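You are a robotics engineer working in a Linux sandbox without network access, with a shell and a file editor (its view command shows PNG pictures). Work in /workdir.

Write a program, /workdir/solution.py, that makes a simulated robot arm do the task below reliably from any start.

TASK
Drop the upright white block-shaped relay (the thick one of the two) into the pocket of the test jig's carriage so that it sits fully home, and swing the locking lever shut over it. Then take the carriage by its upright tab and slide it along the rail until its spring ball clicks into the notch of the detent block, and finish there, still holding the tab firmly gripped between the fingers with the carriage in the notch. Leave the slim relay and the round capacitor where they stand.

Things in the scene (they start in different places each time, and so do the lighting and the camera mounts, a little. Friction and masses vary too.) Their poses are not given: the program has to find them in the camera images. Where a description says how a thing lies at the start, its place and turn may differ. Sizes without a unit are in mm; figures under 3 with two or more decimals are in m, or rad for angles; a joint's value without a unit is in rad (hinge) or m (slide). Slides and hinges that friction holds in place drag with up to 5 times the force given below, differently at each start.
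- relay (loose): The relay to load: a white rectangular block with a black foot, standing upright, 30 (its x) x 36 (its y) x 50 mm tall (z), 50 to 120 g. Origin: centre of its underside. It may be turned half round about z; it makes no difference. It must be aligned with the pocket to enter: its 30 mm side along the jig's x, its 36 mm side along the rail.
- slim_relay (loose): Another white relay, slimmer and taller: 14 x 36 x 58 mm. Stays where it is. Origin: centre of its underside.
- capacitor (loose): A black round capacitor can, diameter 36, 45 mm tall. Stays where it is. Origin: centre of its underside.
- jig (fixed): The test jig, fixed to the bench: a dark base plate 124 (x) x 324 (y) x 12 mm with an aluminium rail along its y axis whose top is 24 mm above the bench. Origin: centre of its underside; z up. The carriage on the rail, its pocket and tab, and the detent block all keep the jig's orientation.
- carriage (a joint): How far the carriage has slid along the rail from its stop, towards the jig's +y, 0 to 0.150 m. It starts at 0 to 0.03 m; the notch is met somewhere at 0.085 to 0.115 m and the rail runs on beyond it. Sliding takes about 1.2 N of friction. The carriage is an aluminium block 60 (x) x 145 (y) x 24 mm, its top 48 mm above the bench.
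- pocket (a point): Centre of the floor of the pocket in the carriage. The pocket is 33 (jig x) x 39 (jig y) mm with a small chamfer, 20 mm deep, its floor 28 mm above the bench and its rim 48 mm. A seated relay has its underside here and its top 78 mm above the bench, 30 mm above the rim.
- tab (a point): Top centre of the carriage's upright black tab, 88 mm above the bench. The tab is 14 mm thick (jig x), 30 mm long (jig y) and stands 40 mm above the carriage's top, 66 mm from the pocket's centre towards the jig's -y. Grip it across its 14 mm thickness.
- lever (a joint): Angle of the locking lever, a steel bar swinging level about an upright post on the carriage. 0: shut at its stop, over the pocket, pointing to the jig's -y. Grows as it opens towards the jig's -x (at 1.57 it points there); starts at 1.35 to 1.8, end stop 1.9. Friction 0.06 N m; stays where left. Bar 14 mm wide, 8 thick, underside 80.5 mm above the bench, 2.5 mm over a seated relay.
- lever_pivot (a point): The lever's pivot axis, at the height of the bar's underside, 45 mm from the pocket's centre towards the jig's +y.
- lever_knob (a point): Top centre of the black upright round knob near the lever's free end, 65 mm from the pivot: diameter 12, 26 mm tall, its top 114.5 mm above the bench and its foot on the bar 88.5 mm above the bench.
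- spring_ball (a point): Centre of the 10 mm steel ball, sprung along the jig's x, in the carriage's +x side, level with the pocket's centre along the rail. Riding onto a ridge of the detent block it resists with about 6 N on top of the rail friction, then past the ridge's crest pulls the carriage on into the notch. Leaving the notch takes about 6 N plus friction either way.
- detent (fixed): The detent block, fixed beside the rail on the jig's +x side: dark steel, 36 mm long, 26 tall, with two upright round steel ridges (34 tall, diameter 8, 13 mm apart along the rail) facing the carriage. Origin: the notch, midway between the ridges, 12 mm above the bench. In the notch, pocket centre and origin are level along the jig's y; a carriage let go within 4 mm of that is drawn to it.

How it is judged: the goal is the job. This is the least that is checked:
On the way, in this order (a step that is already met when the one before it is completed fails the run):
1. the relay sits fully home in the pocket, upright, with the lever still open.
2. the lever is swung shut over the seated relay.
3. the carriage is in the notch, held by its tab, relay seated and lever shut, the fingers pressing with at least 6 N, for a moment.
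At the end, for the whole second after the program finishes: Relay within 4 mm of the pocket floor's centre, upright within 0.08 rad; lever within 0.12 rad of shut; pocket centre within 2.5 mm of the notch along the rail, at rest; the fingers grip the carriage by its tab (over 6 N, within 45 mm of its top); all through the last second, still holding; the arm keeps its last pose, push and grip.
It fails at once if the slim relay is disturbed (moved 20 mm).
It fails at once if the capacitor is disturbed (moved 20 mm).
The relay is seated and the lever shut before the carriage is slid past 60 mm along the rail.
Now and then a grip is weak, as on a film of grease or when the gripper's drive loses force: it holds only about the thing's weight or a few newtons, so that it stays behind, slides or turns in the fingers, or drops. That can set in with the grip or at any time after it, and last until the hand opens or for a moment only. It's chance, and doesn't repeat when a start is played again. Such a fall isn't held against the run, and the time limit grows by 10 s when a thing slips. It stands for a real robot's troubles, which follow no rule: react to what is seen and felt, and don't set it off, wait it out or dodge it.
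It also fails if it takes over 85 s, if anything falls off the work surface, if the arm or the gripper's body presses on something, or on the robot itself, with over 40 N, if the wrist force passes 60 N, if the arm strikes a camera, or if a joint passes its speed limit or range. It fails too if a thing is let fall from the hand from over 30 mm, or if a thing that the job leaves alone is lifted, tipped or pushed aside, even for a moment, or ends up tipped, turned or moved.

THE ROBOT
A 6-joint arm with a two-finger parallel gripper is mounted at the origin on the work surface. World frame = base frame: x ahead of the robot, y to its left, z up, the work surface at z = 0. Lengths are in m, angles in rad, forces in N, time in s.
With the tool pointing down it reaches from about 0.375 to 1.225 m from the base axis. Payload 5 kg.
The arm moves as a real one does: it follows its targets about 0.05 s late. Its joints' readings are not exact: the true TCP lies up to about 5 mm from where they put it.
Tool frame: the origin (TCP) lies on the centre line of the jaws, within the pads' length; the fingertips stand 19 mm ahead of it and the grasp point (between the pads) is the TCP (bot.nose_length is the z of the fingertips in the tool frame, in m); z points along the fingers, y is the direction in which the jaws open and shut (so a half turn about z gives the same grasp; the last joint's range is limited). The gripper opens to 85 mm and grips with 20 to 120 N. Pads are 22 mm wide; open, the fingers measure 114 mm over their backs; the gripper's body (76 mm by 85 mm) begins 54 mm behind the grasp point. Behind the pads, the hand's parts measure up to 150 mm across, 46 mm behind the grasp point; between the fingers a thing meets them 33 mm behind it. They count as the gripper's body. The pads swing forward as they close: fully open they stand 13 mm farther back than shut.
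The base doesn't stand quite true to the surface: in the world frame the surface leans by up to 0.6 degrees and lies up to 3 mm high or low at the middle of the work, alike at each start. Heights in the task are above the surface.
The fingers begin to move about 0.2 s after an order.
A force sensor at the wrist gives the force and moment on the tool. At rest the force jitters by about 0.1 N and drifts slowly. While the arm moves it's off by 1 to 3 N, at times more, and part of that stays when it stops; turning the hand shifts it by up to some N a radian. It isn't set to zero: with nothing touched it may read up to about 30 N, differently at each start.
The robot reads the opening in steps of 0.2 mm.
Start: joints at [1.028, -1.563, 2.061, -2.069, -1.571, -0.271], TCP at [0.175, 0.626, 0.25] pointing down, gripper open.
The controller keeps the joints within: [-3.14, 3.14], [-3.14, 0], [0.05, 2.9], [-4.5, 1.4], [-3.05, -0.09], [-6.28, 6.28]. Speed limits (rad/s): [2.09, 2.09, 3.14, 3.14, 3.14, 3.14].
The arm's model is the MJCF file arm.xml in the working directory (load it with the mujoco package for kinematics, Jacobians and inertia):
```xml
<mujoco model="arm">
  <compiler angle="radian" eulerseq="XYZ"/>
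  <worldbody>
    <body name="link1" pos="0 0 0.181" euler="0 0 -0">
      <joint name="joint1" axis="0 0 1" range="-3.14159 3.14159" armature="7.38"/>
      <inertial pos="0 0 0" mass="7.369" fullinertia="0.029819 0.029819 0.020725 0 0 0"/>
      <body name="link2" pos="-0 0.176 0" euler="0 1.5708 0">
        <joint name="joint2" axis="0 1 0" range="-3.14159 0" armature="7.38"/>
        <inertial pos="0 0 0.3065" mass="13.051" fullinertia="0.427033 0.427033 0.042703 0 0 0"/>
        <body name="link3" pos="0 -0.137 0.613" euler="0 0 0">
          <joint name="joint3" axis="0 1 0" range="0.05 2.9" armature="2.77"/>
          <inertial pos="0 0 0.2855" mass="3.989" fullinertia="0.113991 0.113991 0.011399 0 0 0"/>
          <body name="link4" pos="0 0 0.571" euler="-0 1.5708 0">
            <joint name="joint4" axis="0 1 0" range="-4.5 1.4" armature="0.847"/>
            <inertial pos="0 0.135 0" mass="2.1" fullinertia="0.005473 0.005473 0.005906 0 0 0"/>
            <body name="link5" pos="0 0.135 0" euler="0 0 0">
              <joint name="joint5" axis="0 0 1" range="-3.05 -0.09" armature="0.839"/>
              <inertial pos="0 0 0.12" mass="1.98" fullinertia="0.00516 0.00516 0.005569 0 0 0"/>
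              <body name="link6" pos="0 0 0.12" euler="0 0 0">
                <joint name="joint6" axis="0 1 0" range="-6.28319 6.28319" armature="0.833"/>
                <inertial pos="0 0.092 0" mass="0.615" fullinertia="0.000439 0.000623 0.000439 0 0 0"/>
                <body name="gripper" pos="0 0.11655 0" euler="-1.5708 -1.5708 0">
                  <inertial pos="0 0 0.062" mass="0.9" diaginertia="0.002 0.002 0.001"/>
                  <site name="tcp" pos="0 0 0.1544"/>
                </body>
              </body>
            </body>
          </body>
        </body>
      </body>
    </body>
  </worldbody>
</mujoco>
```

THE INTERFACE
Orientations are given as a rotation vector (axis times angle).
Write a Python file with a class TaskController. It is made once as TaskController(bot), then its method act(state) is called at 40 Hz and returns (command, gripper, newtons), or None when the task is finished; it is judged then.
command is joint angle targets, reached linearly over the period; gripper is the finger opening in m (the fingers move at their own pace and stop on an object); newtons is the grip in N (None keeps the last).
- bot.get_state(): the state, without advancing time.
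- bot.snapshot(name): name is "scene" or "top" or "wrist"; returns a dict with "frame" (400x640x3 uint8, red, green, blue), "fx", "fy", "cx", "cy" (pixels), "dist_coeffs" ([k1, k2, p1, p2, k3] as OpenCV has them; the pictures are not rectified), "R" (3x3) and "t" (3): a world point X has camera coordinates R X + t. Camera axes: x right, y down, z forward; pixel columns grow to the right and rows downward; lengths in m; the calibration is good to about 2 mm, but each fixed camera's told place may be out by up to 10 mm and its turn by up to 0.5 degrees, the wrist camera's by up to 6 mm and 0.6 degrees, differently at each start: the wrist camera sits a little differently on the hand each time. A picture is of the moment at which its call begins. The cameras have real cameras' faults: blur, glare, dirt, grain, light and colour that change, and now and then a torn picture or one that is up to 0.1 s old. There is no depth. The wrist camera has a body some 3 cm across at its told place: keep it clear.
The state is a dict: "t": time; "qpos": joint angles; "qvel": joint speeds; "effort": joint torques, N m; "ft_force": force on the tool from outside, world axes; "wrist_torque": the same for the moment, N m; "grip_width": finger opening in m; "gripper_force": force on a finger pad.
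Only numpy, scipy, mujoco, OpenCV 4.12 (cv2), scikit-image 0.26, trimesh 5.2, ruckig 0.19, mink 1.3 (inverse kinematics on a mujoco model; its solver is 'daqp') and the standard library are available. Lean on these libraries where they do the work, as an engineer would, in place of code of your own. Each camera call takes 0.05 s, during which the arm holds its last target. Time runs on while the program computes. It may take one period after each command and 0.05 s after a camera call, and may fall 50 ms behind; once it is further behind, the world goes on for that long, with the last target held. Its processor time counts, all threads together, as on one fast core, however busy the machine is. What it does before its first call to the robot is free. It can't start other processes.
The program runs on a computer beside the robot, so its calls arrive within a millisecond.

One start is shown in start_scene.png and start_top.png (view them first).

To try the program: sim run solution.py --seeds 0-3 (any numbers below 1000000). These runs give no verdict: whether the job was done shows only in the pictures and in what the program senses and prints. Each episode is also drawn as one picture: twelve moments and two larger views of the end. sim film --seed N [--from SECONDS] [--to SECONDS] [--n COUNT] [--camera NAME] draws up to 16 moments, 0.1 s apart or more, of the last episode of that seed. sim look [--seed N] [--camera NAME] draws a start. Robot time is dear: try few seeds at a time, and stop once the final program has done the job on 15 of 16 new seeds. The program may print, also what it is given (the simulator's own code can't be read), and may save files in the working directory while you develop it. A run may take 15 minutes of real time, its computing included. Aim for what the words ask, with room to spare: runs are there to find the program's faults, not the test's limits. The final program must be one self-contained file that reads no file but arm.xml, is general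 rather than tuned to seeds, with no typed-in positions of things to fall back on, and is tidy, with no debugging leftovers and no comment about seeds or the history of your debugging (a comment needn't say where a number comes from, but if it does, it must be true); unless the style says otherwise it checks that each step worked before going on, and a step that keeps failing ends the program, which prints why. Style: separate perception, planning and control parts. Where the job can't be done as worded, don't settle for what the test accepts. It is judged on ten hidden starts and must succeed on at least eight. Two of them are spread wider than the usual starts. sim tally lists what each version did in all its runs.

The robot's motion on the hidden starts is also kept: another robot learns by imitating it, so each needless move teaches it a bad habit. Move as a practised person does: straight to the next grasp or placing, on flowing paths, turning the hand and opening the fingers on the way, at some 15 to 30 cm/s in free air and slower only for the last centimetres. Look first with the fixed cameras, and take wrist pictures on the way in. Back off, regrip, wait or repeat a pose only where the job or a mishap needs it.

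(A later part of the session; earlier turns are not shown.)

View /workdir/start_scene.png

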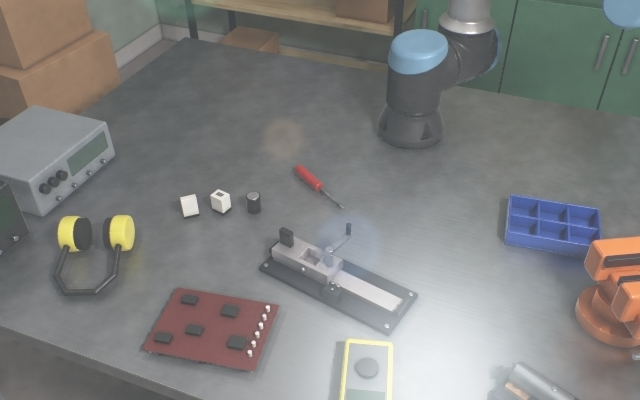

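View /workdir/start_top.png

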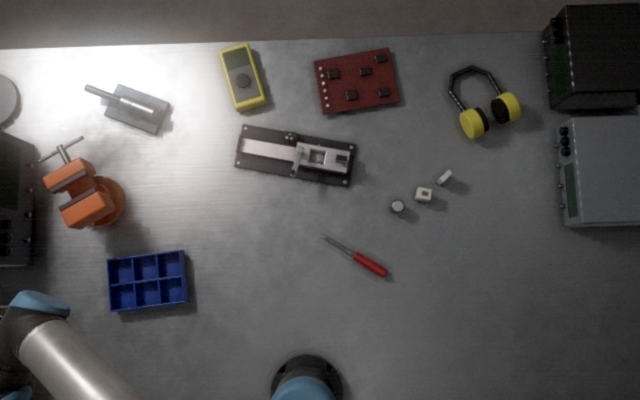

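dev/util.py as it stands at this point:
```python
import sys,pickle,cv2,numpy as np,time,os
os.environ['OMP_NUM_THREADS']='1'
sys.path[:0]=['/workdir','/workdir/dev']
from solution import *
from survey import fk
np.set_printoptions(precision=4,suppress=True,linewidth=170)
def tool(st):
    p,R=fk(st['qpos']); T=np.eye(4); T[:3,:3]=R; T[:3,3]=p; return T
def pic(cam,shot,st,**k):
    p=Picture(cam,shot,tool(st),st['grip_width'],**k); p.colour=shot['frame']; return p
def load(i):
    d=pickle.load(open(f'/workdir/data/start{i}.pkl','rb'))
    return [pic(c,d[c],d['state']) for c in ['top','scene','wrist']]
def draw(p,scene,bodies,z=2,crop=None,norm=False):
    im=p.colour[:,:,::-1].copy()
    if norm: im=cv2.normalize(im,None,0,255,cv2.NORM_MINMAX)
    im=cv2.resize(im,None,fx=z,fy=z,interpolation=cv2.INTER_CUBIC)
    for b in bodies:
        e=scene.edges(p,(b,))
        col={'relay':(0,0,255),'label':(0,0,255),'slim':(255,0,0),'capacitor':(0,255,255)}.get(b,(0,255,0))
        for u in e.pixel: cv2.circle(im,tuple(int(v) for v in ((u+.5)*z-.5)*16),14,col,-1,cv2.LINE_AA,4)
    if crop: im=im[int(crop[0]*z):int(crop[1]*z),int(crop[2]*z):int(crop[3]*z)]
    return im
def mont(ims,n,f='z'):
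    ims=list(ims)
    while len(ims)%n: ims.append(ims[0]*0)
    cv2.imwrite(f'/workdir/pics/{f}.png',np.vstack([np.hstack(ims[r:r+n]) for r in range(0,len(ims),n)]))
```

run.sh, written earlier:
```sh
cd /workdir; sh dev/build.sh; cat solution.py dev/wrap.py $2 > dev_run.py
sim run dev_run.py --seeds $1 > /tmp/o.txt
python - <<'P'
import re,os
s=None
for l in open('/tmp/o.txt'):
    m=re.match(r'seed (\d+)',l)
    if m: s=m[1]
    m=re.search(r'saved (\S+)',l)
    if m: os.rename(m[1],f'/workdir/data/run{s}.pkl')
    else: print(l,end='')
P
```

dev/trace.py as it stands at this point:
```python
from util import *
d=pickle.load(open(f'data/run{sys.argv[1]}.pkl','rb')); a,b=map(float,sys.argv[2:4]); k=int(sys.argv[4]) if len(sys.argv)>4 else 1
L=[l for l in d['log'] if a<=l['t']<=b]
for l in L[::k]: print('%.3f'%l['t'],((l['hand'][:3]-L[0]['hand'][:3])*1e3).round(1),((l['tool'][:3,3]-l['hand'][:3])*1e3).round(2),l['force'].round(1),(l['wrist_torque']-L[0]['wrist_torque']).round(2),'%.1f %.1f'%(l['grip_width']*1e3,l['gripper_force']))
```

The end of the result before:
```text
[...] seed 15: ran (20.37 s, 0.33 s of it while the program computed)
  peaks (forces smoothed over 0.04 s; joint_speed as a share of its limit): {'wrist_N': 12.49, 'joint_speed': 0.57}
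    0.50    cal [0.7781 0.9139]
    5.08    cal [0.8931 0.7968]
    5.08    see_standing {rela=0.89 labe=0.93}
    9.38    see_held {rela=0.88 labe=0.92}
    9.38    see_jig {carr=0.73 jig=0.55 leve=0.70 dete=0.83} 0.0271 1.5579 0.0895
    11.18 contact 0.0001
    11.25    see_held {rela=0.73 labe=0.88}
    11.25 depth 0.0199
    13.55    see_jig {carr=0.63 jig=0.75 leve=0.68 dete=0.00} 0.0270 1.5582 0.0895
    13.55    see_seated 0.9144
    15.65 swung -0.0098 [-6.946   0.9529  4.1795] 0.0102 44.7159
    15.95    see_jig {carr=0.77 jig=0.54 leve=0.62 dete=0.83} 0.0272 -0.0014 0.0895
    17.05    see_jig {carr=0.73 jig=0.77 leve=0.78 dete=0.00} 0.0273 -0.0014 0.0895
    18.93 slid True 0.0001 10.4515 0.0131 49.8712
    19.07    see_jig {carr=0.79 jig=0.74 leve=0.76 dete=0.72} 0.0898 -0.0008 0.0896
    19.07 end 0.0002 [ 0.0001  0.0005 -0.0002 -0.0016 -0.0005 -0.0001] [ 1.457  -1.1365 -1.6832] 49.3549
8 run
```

```bash
cd /workdir; export OMP_NUM_THREADS=1; ls -t pics | head -8; cp $(ls -t pics/film_*_12.png | head -1) pics/z2.png
cat > dev/inject.py <<'E'

# dev only: emulate a slip by easing the fingers open for a moment
_act=TaskController.act
def _inj(s,st):
    r=_act(s,st)
    if r is None or s.scene.relay_on!='tool' and not hasattr(s,'t_inj'): return r
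    if not hasattr(s,'t_inj'):
        if not hasattr(s,'p0'): s.p0=s.arm.hand.copy()
        pk=s.scene.frames()['carriage'][:3,3]; d=np.hypot(*(s.arm.hand-np.r_[pk,0,0,0])[:2]); d0=np.hypot(*(s.arm.hand-s.p0)[:2])
        mode=MODES[int(abs(s.eyes.relay_start[0])*1e3)//20%len(MODES)] if not isinstance(MODES,dict) else MODES[min(MODES,key=lambda k:np.hypot(*(np.array(k)-s.eyes.relay_start)))]
        if mode[0]=='lift' or (mode[0]=='from' and d0>mode[1]) or (mode[0]=='to' and d<mode[1]): s.t_inj=st['t']; s.note('INJECT',mode)
    if hasattr(s,'t_inj') and st['t']<s.t_inj+0.3: return r[0],0.036,r[2]
    return r
TaskController.act=_inj
E
cat dev/inject.py > /tmp/i.py; echo "MODES={(.42,-.26):('lift',),(.525,-.278):('from',.01),(.477,-.3):('from',.06),(.466,-.494):('from',.12)}" >> /tmp/i.py
sh dev/run.sh 8-11 /tmp/i.py | grep -v -E "find_relay|drawn|printed|cal "
```

View /workdir/pics/z2.png

```text
film_42_15.png
film_42_14.png
film_42_13.png
film_42_12.png
film_42_11.png
film_42_10.png
film_42_9.png
film_42_8.png
seed 8: ran (23.64 s, 0.94 s of it while the program computed)
  peaks (forces smoothed over 0.04 s; joint_speed as a share of its limit): {'wrist_N': 11.89, 'joint_speed': 0.53}
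    0.43    slim 0.3613 [ 0.056 -0.096]
    0.48    capacitor 0.3286 [ 0.16   -0.0065]
    4.91    see_standing {rela=0.82 labe=0.92}
    6.33 INJECT ('lift',)
    carry: the relay slipped out of the fingers
    8.32    see_lying [0.8200 0.8200 0.8200 0.4200]
    8.32 lying [[-0.5424 -0.8401  0.0008  0.4152] [ 0.8401 -0.5424 -0.0037 -0.2533] [ 0.0036 -0.0013  1.     -0.003 ] [ 0.      0.      0.      1.    ]]
    12.42    see_held {rela=0.89 labe=0.93}
    12.42    see_jig {carr=0.64 jig=0.79 leve=0.74 dete=0.00} 0.0040 1.5041 0.0970
    14.22 contact 0.0002
    14.29    see_held {rela=0.88 labe=0.91}
    14.29 depth 0.0200
    16.57    see_jig {carr=0.68 jig=0.75 leve=0.73 dete=0.00} 0.0038 1.5067 0.0970
    16.57    see_seated 0.9100
    18.67 swung -0.0172 [-5.2045 -4.8312  4.1552] 0.0102 45.4561
    18.97    see_jig {carr=0.76 jig=0.79 leve=0.45 dete=0.00} 0.0041 0.0012 0.0971
    20.09    see_jig {carr=0.79 jig=0.74 leve=0.68 dete=0.00} 0.0038 0.0018 0.0970
    22.19 slid True 0.0010 12.5985 0.0131 48.9982
    22.34    see_jig {carr=0.70 jig=0.71 leve=0.74 dete=0.81} 0.0963 0.0021 0.0967
    22.34 end -0.0004 [ 0.0002 -0.0003 -0.0003  0.0001 -0.0015  0.0002] [-0.8823 -0.6475  0.9292] 49.1325
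seed 9: ran (50.95 s, 5.62 s of it while the program computed)
  peaks (forces smoothed over 0.04 s; joint_speed as a share of its limit): {'wrist_N': 17.71, 'joint_speed': 0.55}
    0.44    slim 0.4411 [ 0.0735 -0.0015]
    0.44    capacitor 0.2956 [-0.1065 -0.012 ]
    4.94    see_standing {rela=0.83 labe=0.90}
    carry: the relay slipped out of the fingers
    8.18    see_lying [0.8200 0.8200 0.8200 0.8200]
    8.18 lying [[-0.8391 -0.544  -0.0031  0.5227] [ 0.544  -0.8391 -0.0092 -0.2803] [ 0.0024 -0.0094  1.     -0.0036] [ 0.      0.      0.      1.    ]]
    10.38 INJECT ('from', 0.01)
    carry: the relay slipped out of the fingers
    14.00    find_fallen 0.1776 [[ 0.      0.866   0.5     0.4229] [-0.      0.5    -0.866  -0.1205] [-1.      0.      0.      0.015 ] [ 0.      0.      0.      1.    ]]
    16.23    see_lying [0.5200 0.3800 0.3100 0.3400]
    17.42    see_leaning [0.5200 0.3800 0.3100 0.3400 0.3500 0.4500 0.4300 0.4000 0.4600 0.4000 0.4500 0.4000 0.2800 0.4400 0.4100 0.3500]
    17.42 lying [[ 0.8868  0.4621  0.0024  0.437 ] [ 0.462  -0.8868  0.0083 -0.1467] [ 0.006  -0.0063 -1.      0.0479] [ 0.      0.      0.      1.    ]]
    20.40 set_down [ 0.437  -0.1433  0.0281  1.5694  0.5149 -0.0029]
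    23.68 touched -0.0003
    25.99    see_lying [0.6000 0.4300 0.5200 0.3900]
    27.73    see_leaning [0.6000 0.4300 0.5200 0.3900 0.5000 0.5300 0.4100 0.6500 0.4800 0.3600 0.4000 0.6500 0.5400 0.3600 0.3800 0.3000]
    27.73 lying [[ 0.9998 -0.0199  0.0056  0.4379] [ 0.0039 -0.0817 -0.9966 -0.1177] [ 0.0202  0.9965 -0.0816  0.018 ] [ 0.      0.      0.      1.    ]]
    30.26 set_down [ 0.4381 -0.1342  0.0361  1.5684  0.7532 -0.0035]
    33.46 touched 0.0001
    35.85    see_lying [0.8500 0.8500 0.8500 0.8500]
    35.85 lying [[-0.9994 -0.0351 -0.0035  0.4387] [ 0.0352 -0.9993 -0.0085 -0.1404] [-0.0032 -0.0087  1.     -0.0029] [ 0.      0.      0.      1.    ]]
    39.42    see_held {rela=0.80 labe=0.80}
    39.42    see_jig {carr=0.70 jig=0.48 leve=0.71 dete=0.00} 0.0230 1.7823 0.1132
    41.25 contact -0.0001
    41.33    see_held {rela=0.60 labe=0.72}
    41.33 depth 0.0200
    43.75    see_jig {carr=0.69 jig=0.55 leve=0.65 dete=0.00} 0.0227 1.7845 0.1132
    43.75    see_seated 0.9071
    46.05 swung -0.0174 [-5.9042 -2.1571  4.4979] 0.0102 45.3951
    46.35    see_jig {carr=0.70 jig=0.38 leve=0.61 dete=0.00} 0.0231 0.0003 0.1133
    47.45    see_jig {carr=0.65 jig=0.43 leve=0.76 dete=0.00} 0.0232 -0.0010 0.1133
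    49.50 slid True 0.0012 9.3427 0.0131 52.0217
    49.65    see_jig {carr=0.71 jig=0.29 leve=0.76 dete=0.58} 0.1126 -0.0011 0.1130
    49.65 end -0.0004 [-0.0003  0.0001  0.0003 -0.0006 -0.0005  0.0002] [ 0.7269 -2.4583 -0.3588] 51.6866
seed 10: ran (63.18 s, 3.73 s of it while the program computed)
  peaks (forces smoothed over 0.04 s; joint_speed as a share of its limit): {'wrist_N': 21.13, 'joint_speed': 0.8}
    0.33    slim 0.4454 [ 0.036  -0.0945]
    0.38    capacitor 0.3190 [0.088 0.024]
    4.96    see_standing {rela=0.91 labe=0.93}
    7.26 INJECT ('from', 0.06)
    carry: the relay slipped out of the fingers
    9.99    find_fallen 0.3162 [[ 0.      0.      1.      0.5445] [ 0.      1.      0.     -0.1284] [-1.      0.      0.      0.015 ] [ 0.      0.      0.      1.    ]]
    11.94    see_jig {carr=0.74 jig=0.70 leve=0.00 dete=0.00} 0.0247 1.4843 0.0897
    11.94    see_seated 0.0000
    12.27    see_lying [0.7000 0.6900 0.7100 0.4500]
    12.27 lying [[-0.0013  0.0952 -0.9955  0.6039] [ 0.0075 -0.9954 -0.0952 -0.1272] [-1.     -0.0076  0.0006  0.0134] [ 0.      0.      0.      1.    ]]
    15.19 set_down [ 0.5856 -0.1208  0.0344  1.0536  1.0423  0.0074]
    18.94 touched -0.0078
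    21.29    see_jig {carr=0.63 jig=0.58 leve=0.00 dete=0.00} 0.0254 1.4836 0.0898
    21.29    see_seated 0.0278
    21.56    see_lying [0.3500 0.2800 0.3500 0.3900]
    23.01    see_leaning [0.3500 0.2800 0.3500 0.3900 0.4000 0.4500 0.4300 0.3900 0.4200 0.4300 0.3100 0.3400 0.3600 0.4300 0.4500 0.3900]
    23.01 lying [[ 0.0043 -0.8641 -0.5032  0.5968] [ 0.0933  0.5014 -0.8602 -0.1016] [ 0.9956 -0.0433  0.0828  0.0314] [ 0.      0.      0.      1.    ]]
    25.48 set_down [ 0.4724 -0.2911  0.0347  2.09    0.8837 -0.0057]
    30.03 touched -0.0081
    32.59    see_lying [0.7100 0.4000 0.4500 0.2900]
    32.59 lying [[-0.0001  0.8338  0.552   0.4642] [ 0.0064  0.552  -0.8338 -0.2876] [-1.      0.0035 -0.0054  0.0119] [ 0.      0.      0.      1.    ]]
    34.64 set_down [ 0.4799 -0.3034  0.0262  2.0944 -0.0051 -0.0033]
    37.04 touched -0.0004
    38.98    see_lying [0.6900 0.4100 0.4300 0.3200]
    38.98 lying [[-0.0006  0.8731  0.4876  0.4663] [ 0.0067  0.4876 -0.8731 -0.2789] [-1.      0.0027 -0.0062  0.0122] [ 0.      0.      0.      1.    ]]
    41.34 set_down [ 0.466  -0.3023  0.0312  3.1295  1.0474 -0.014 ]
    44.72 touched 0.0002
    47.31    see_lying [0.8100 0.8000 0.8000 0.8000]
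    47.31 lying [[ 1.     -0.0056 -0.      0.475 ] [ 0.0056  1.     -0.0072 -0.3016] [ 0.0001  0.0072  1.     -0.0036] [ 0.      0.      0.      1.    ]]
    52.21    see_held {rela=0.80 labe=0.93}
    52.21    see_jig {carr=0.72 jig=0.52 leve=0.67 dete=0.88} 0.0256 1.4800 0.0892
    53.98 contact 0.0006
    54.06    see_held {rela=0.79 labe=0.91}
    54.06 depth 0.0196
    56.31    see_jig {carr=0.55 jig=0.64 leve=0.70 dete=0.00} 0.0257 1.4811 0.0893
    56.31    see_seated 0.8983
    58.36 swung -0.0108 [-10.0528  -1.3249   5.5209] 0.0102 45.1881
    58.66    see_jig {carr=0.79 jig=0.53 leve=0.48 dete=0.80} 0.0257 -0.0011 0.0893
    59.76    see_jig {carr=0.69 jig=0.59 leve=0.66 dete=0.00} 0.0257 0.0002 0.0893
    61.66 slid True -0.0000 12.6625 0.0131 49.9691
    61.81    see_jig {carr=0.74 jig=0.55 leve=0.73 dete=0.79} 0.0892 0.0006 0.0893
    61.81 end -0.0001 [ 0.0001 -0.0001 -0.0005  0.0003 -0.0005  0.0004] [-0.0398 -0.0243  0.8846] 49.5908
seed 11: ran (58.24 s, 8.17 s of it while the program computed)
  peaks (forces smoothed over 0.04 s; joint_speed as a share of its limit): {'wrist_N': 32.28, 'joint_speed': 0.58}
    0.60    slim 0.0757 [-0.0845  0.168 ]
    0.60    capacitor 0.2492 [-0.044  0.186]
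    5.83    see_standing {rela=0.86 labe=0.93}
    8.38 INJECT ('from', 0.12)
    carry: the relay slipped out of the fingers
    12.32    find_fallen 0.1426 [[-1.     -0.      0.      0.4116] [ 0.     -0.      1.      0.1279] [ 0.      1.      0.      0.058 ] [ 0.      0.      0.      1.    ]]
    12.41    slim 0.1935 [ 0.1515 -0.0015]
    13.83    see_lying [0.0500 0.0300 0.0400 0.0700]
    15.77    see_leaning [0.0500 0.0300 0.0400 0.0700 0.0200 0.0500 0.1300 0.0300 0.0200 0.0300 0.0300 0.0300 0.0400 0.0100 0.1000 0.0300]
    inspect: the relay cannot be made out
    19.25    find_fallen 0.2107 [[ 0.9659  0.     -0.2588  0.4029] [-0.2588  0.     -0.9659 -0.1464] [ 0.      1.      0.      0.038 ] [ 0.      0.      0.      1.    ]]
    19.25    slim 0.2240 [0.112 0.08 ]
    22.18    see_jig {carr=0.00 jig=0.75 leve=0.00 dete=0.00} 0.0122 1.5612 0.1133
    22.18    see_seated 0.0000
    22.66    see_lying [0.3600 0.5500 0.4000 0.5600]
    24.27    see_leaning [0.3600 0.5500 0.4000 0.5600 0.5200 0.5400 0.4100 0.4800 0.3900 0.3500 0.5300 0.3300 0.2700 0.3300 0.3100 0.5300]
    24.27 lying [[-0.9855  0.1696  0.0019  0.3946] [ 0.1696  0.9855  0.0053 -0.1764] [-0.001   0.0056 -1.      0.0468] [ 0.      0.      0.      1.    ]]
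    27.76 set_down [ 0.3962 -0.1715  0.0241  1.5696  0.5178 -0.0024]
    31.36 touched -0.0008
    33.73    see_lying [0.6800 0.4200 0.3800 0.4400]
    33.73 lying [[-0.0004  0.9999  0.0145  0.3965] [ 0.0061  0.0145 -0.9999 -0.1465] [-1.     -0.0003 -0.0061  0.0127] [ 0.      0.      0.      1.    ]]
    36.23 set_down [ 0.3989 -0.1615  0.0366  1.5706  0.7796 -0.0002]
    39.46 touched -0.0007
    41.63    see_jig {carr=0.68 jig=0.75 leve=0.00 dete=0.00} 0.0157 1.5611 0.1133
    41.63    see_seated 0.0000
    41.91    see_lying [0.8400 0.8400 0.8400 0.4300]
    41.91 lying [[-0.0047 -1.      0.0008  0.3996] [ 1.     -0.0047 -0.006  -0.1672] [ 0.006   0.0007  1.     -0.0018] [ 0.      0.      0.      1.    ]]
    46.96    see_held {rela=0.83 labe=0.94}
    46.96    see_jig {carr=0.73 jig=0.78 leve=0.68 dete=0.00} 0.0158 1.5557 0.1134
    48.73 contact 0.0006
    48.81    see_held {rela=0.89 labe=0.92}
    48.81 depth 0.0195
    51.11    see_jig {carr=0.68 jig=0.70 leve=0.68 dete=0.00} 0.0157 1.5607 0.1133
    51.11    see_seated 0.9168
    53.23 swung -0.0144 [-8.5522 -1.4822  4.7027] 0.0102 45.1479
    53.53    see_jig {carr=0.74 jig=0.80 leve=0.56 dete=0.00} 0.0156 0.0033 0.1133
    54.63    see_jig {carr=0.71 jig=0.79 leve=0.62 dete=0.00} 0.0156 0.0023 0.1134
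    56.73 slid True 0.0019 10.0653 0.0131 49.8978
    56.88    see_jig {carr=0.72 jig=0.75 leve=0.66 dete=0.81} 0.1121 0.0026 0.1128
    56.88 end -0.0007 [ 0.0002 -0.0005 -0.0007 -0.0019 -0.0011  0.0009] [ 0.4908 -1.647   0.6026] 49.9499
4 run
```

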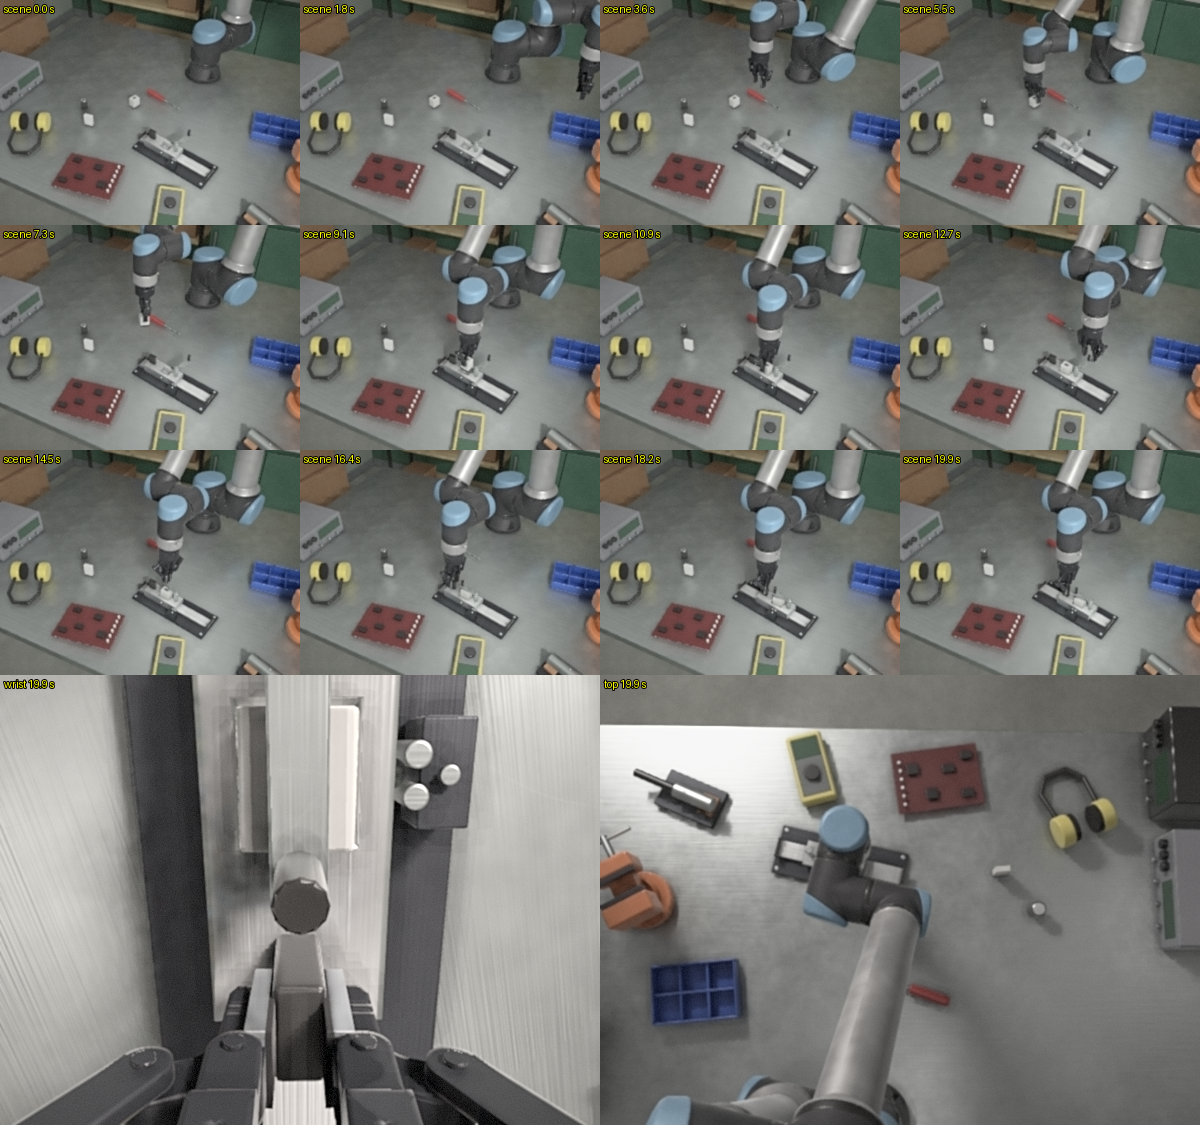

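```bash
cd /workdir; export OMP_NUM_THREADS=1; cat > dev/show2.py <<'E'
from util import *
d=pickle.load(open(f'data/run{sys.argv[1]}.pkl','rb')); ims=[]; a,b=map(float,sys.argv[2:4])
for s in d['shots']:
    if not a<s['st']['t']<b: continue
    S=Scene(); S.__dict__.update(s['after']); p=pic(s['cam'],s['shot'],s['st'])
    if s['cam']=='wrist': im=cv2.resize(draw(p,S,RELAY,1),(480,300),interpolation=cv2.INTER_AREA)
    else:
        u=p.project(middle(S.seen_by(p,['relay'])['relay'])).astype(int); u=np.clip(u,(120,75),(520,325)); im=draw(p,S,RELAY,2,(u[1]-75,u[1]+75,u[0]-120,u[0]+120))
    cv2.putText(im,'%.2f'%s['st']['t'],(5,20),0,.7,(0,255,255),2); ims.append(im)
mont(ims,4,sys.argv[4])
E
python dev/show2.py 10 8 48 z; python dev/show2.py 11 9 42 z2; python dev/show2.py 9 7 36 z3; python dev/trace.py 9 6.2 7.3 2; for i in 9 10 11; do cp data/run$i.pkl data/drop$i.pkl; done
```

View /workdir/pics/z.png

View /workdir/pics/z2.png

View /workdir/pics/z3.png

```text
6.217 [0. 0. 0.] [ 0.   -0.   -0.01] [0.1 0.  0. ] [0. 0. 0.] 34.5 0.0
6.267 [0. 0. 0.] [ 0.13 -0.13  0.16] [ 0.9 -0.5  1.1] [-0.15 -0.24 -0.01] 29.3 39.9
6.317 [0. 0. 0.] [ 0.16 -0.14  0.18] [0.3 0.1 2. ] [-0.01 -0.05 -0.  ] 29.3 40.4
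6.367 [ 0. -0.  0.] [ 0.17 -0.15  0.16] [ 0.4 -0.1  2.9] [ 0.01 -0.05  0.  ] 29.3 40.4
6.417 [ 0.  -0.   0.2] [ 0.17 -0.16 -0.05] [ 0.5 -0.3  2.2] [-0.1  -0.2   0.01] 29.3 40.3
6.467 [ 0.  -0.   0.9] [ 0.09 -0.09 -0.64] [ 0.1 -0.3  0.4] [-0.04 -0.01  0.01] 29.3 39.9
6.517 [ 0.  -0.   2.3] [-0.05  0.06 -1.75] [ 0.5  0.2 -1.3] [0.   0.   0.02] 29.6 17.5
6.567 [ 0. -0.  5.] [-0.1   0.12 -3.38] [ 0.3  0.5 -1.1] [-0.02 -0.02  0.01] 30.0 3.5
6.617 [ 0.  -0.   9.4] [-0.16  0.13 -5.68] [ 0.4  0.3 -1.2] [-0.04 -0.06  0.02] 30.0 2.7
6.667 [ 0.  -0.  15.8] [-0.19  0.15 -8.58] [ 0.1  0.8 -1.2] [-0.04 -0.06  0.01] 30.0 2.4
6.717 [ 0.   0.  24.5] [ -0.24   0.19 -11.7 ] [ 0.4 -0.3 -1.6] [-0.04 -0.05  0.01] 30.0 2.0
6.767 [ 0.   0.2 35.1] [ -0.29   0.05 -14.62] [ 0.4 -0.4 -1.6] [-0.06 -0.06  0.01] 30.0 1.2
6.817 [ 0.1  0.8 47.1] [ -0.34  -0.49 -16.81] [ 0.4  0.2 -1.3] [-0.04  0.01 -0.01] 25.4 0.0
6.867 [ 0.2  1.4 57.1] [ -0.3   -0.78 -15.33] [ 0.2 -0.1 -0.5] [-0.02  0.04  0.  ] 17.3 0.0
6.917 [ 0.2  1.9 64. ] [ -0.05  -0.77 -11.01] [0.3 0.2 1.4] [-0.01  0.01  0.  ] 9.4 0.0
6.967 [ 0.2  2.1 67.9] [ 0.2  -0.63 -6.26] [ 0.1 -0.3  2.4] [0.01 0.01 0.01] 1.5 0.0
7.017 [ 0.2  2.2 68.6] [ 0.38 -0.47 -1.62] [-0.3  0.2  2.3] [ 0.02  0.01 -0.  ] 0.0 0.0
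7.067 [ 0.2  2.2 68.8] [ 0.42 -0.34  0.4 ] [0.1 0.1 1.5] [ 0.   -0.01  0.01] 0.0 0.0
7.117 [ 0.2  2.2 69.9] [ 0.25 -0.23 -0.54] [ 0.2 -0.2  0.3] [-0.    0.    0.01] 0.0 0.0
7.167 [ 0.2  2.1 72.7] [ 0.06  0.04 -3.05] [ 0.1 -0.1 -0.6] [ 0.    0.01 -0.  ] 0.0 0.0
7.217 [ 0.2  2.  77.3] [-0.13  0.27 -5.84] [ 0.6 -0.4 -1.3] [-0.    0.01  0.01] 0.0 0.0
7.267 [ 0.2  1.8 82.7] [-0.17  0.47 -7.59] [ 0.  -0.1 -1.5] [-0.    0.02 -0.  ] 2.4 0.0
```

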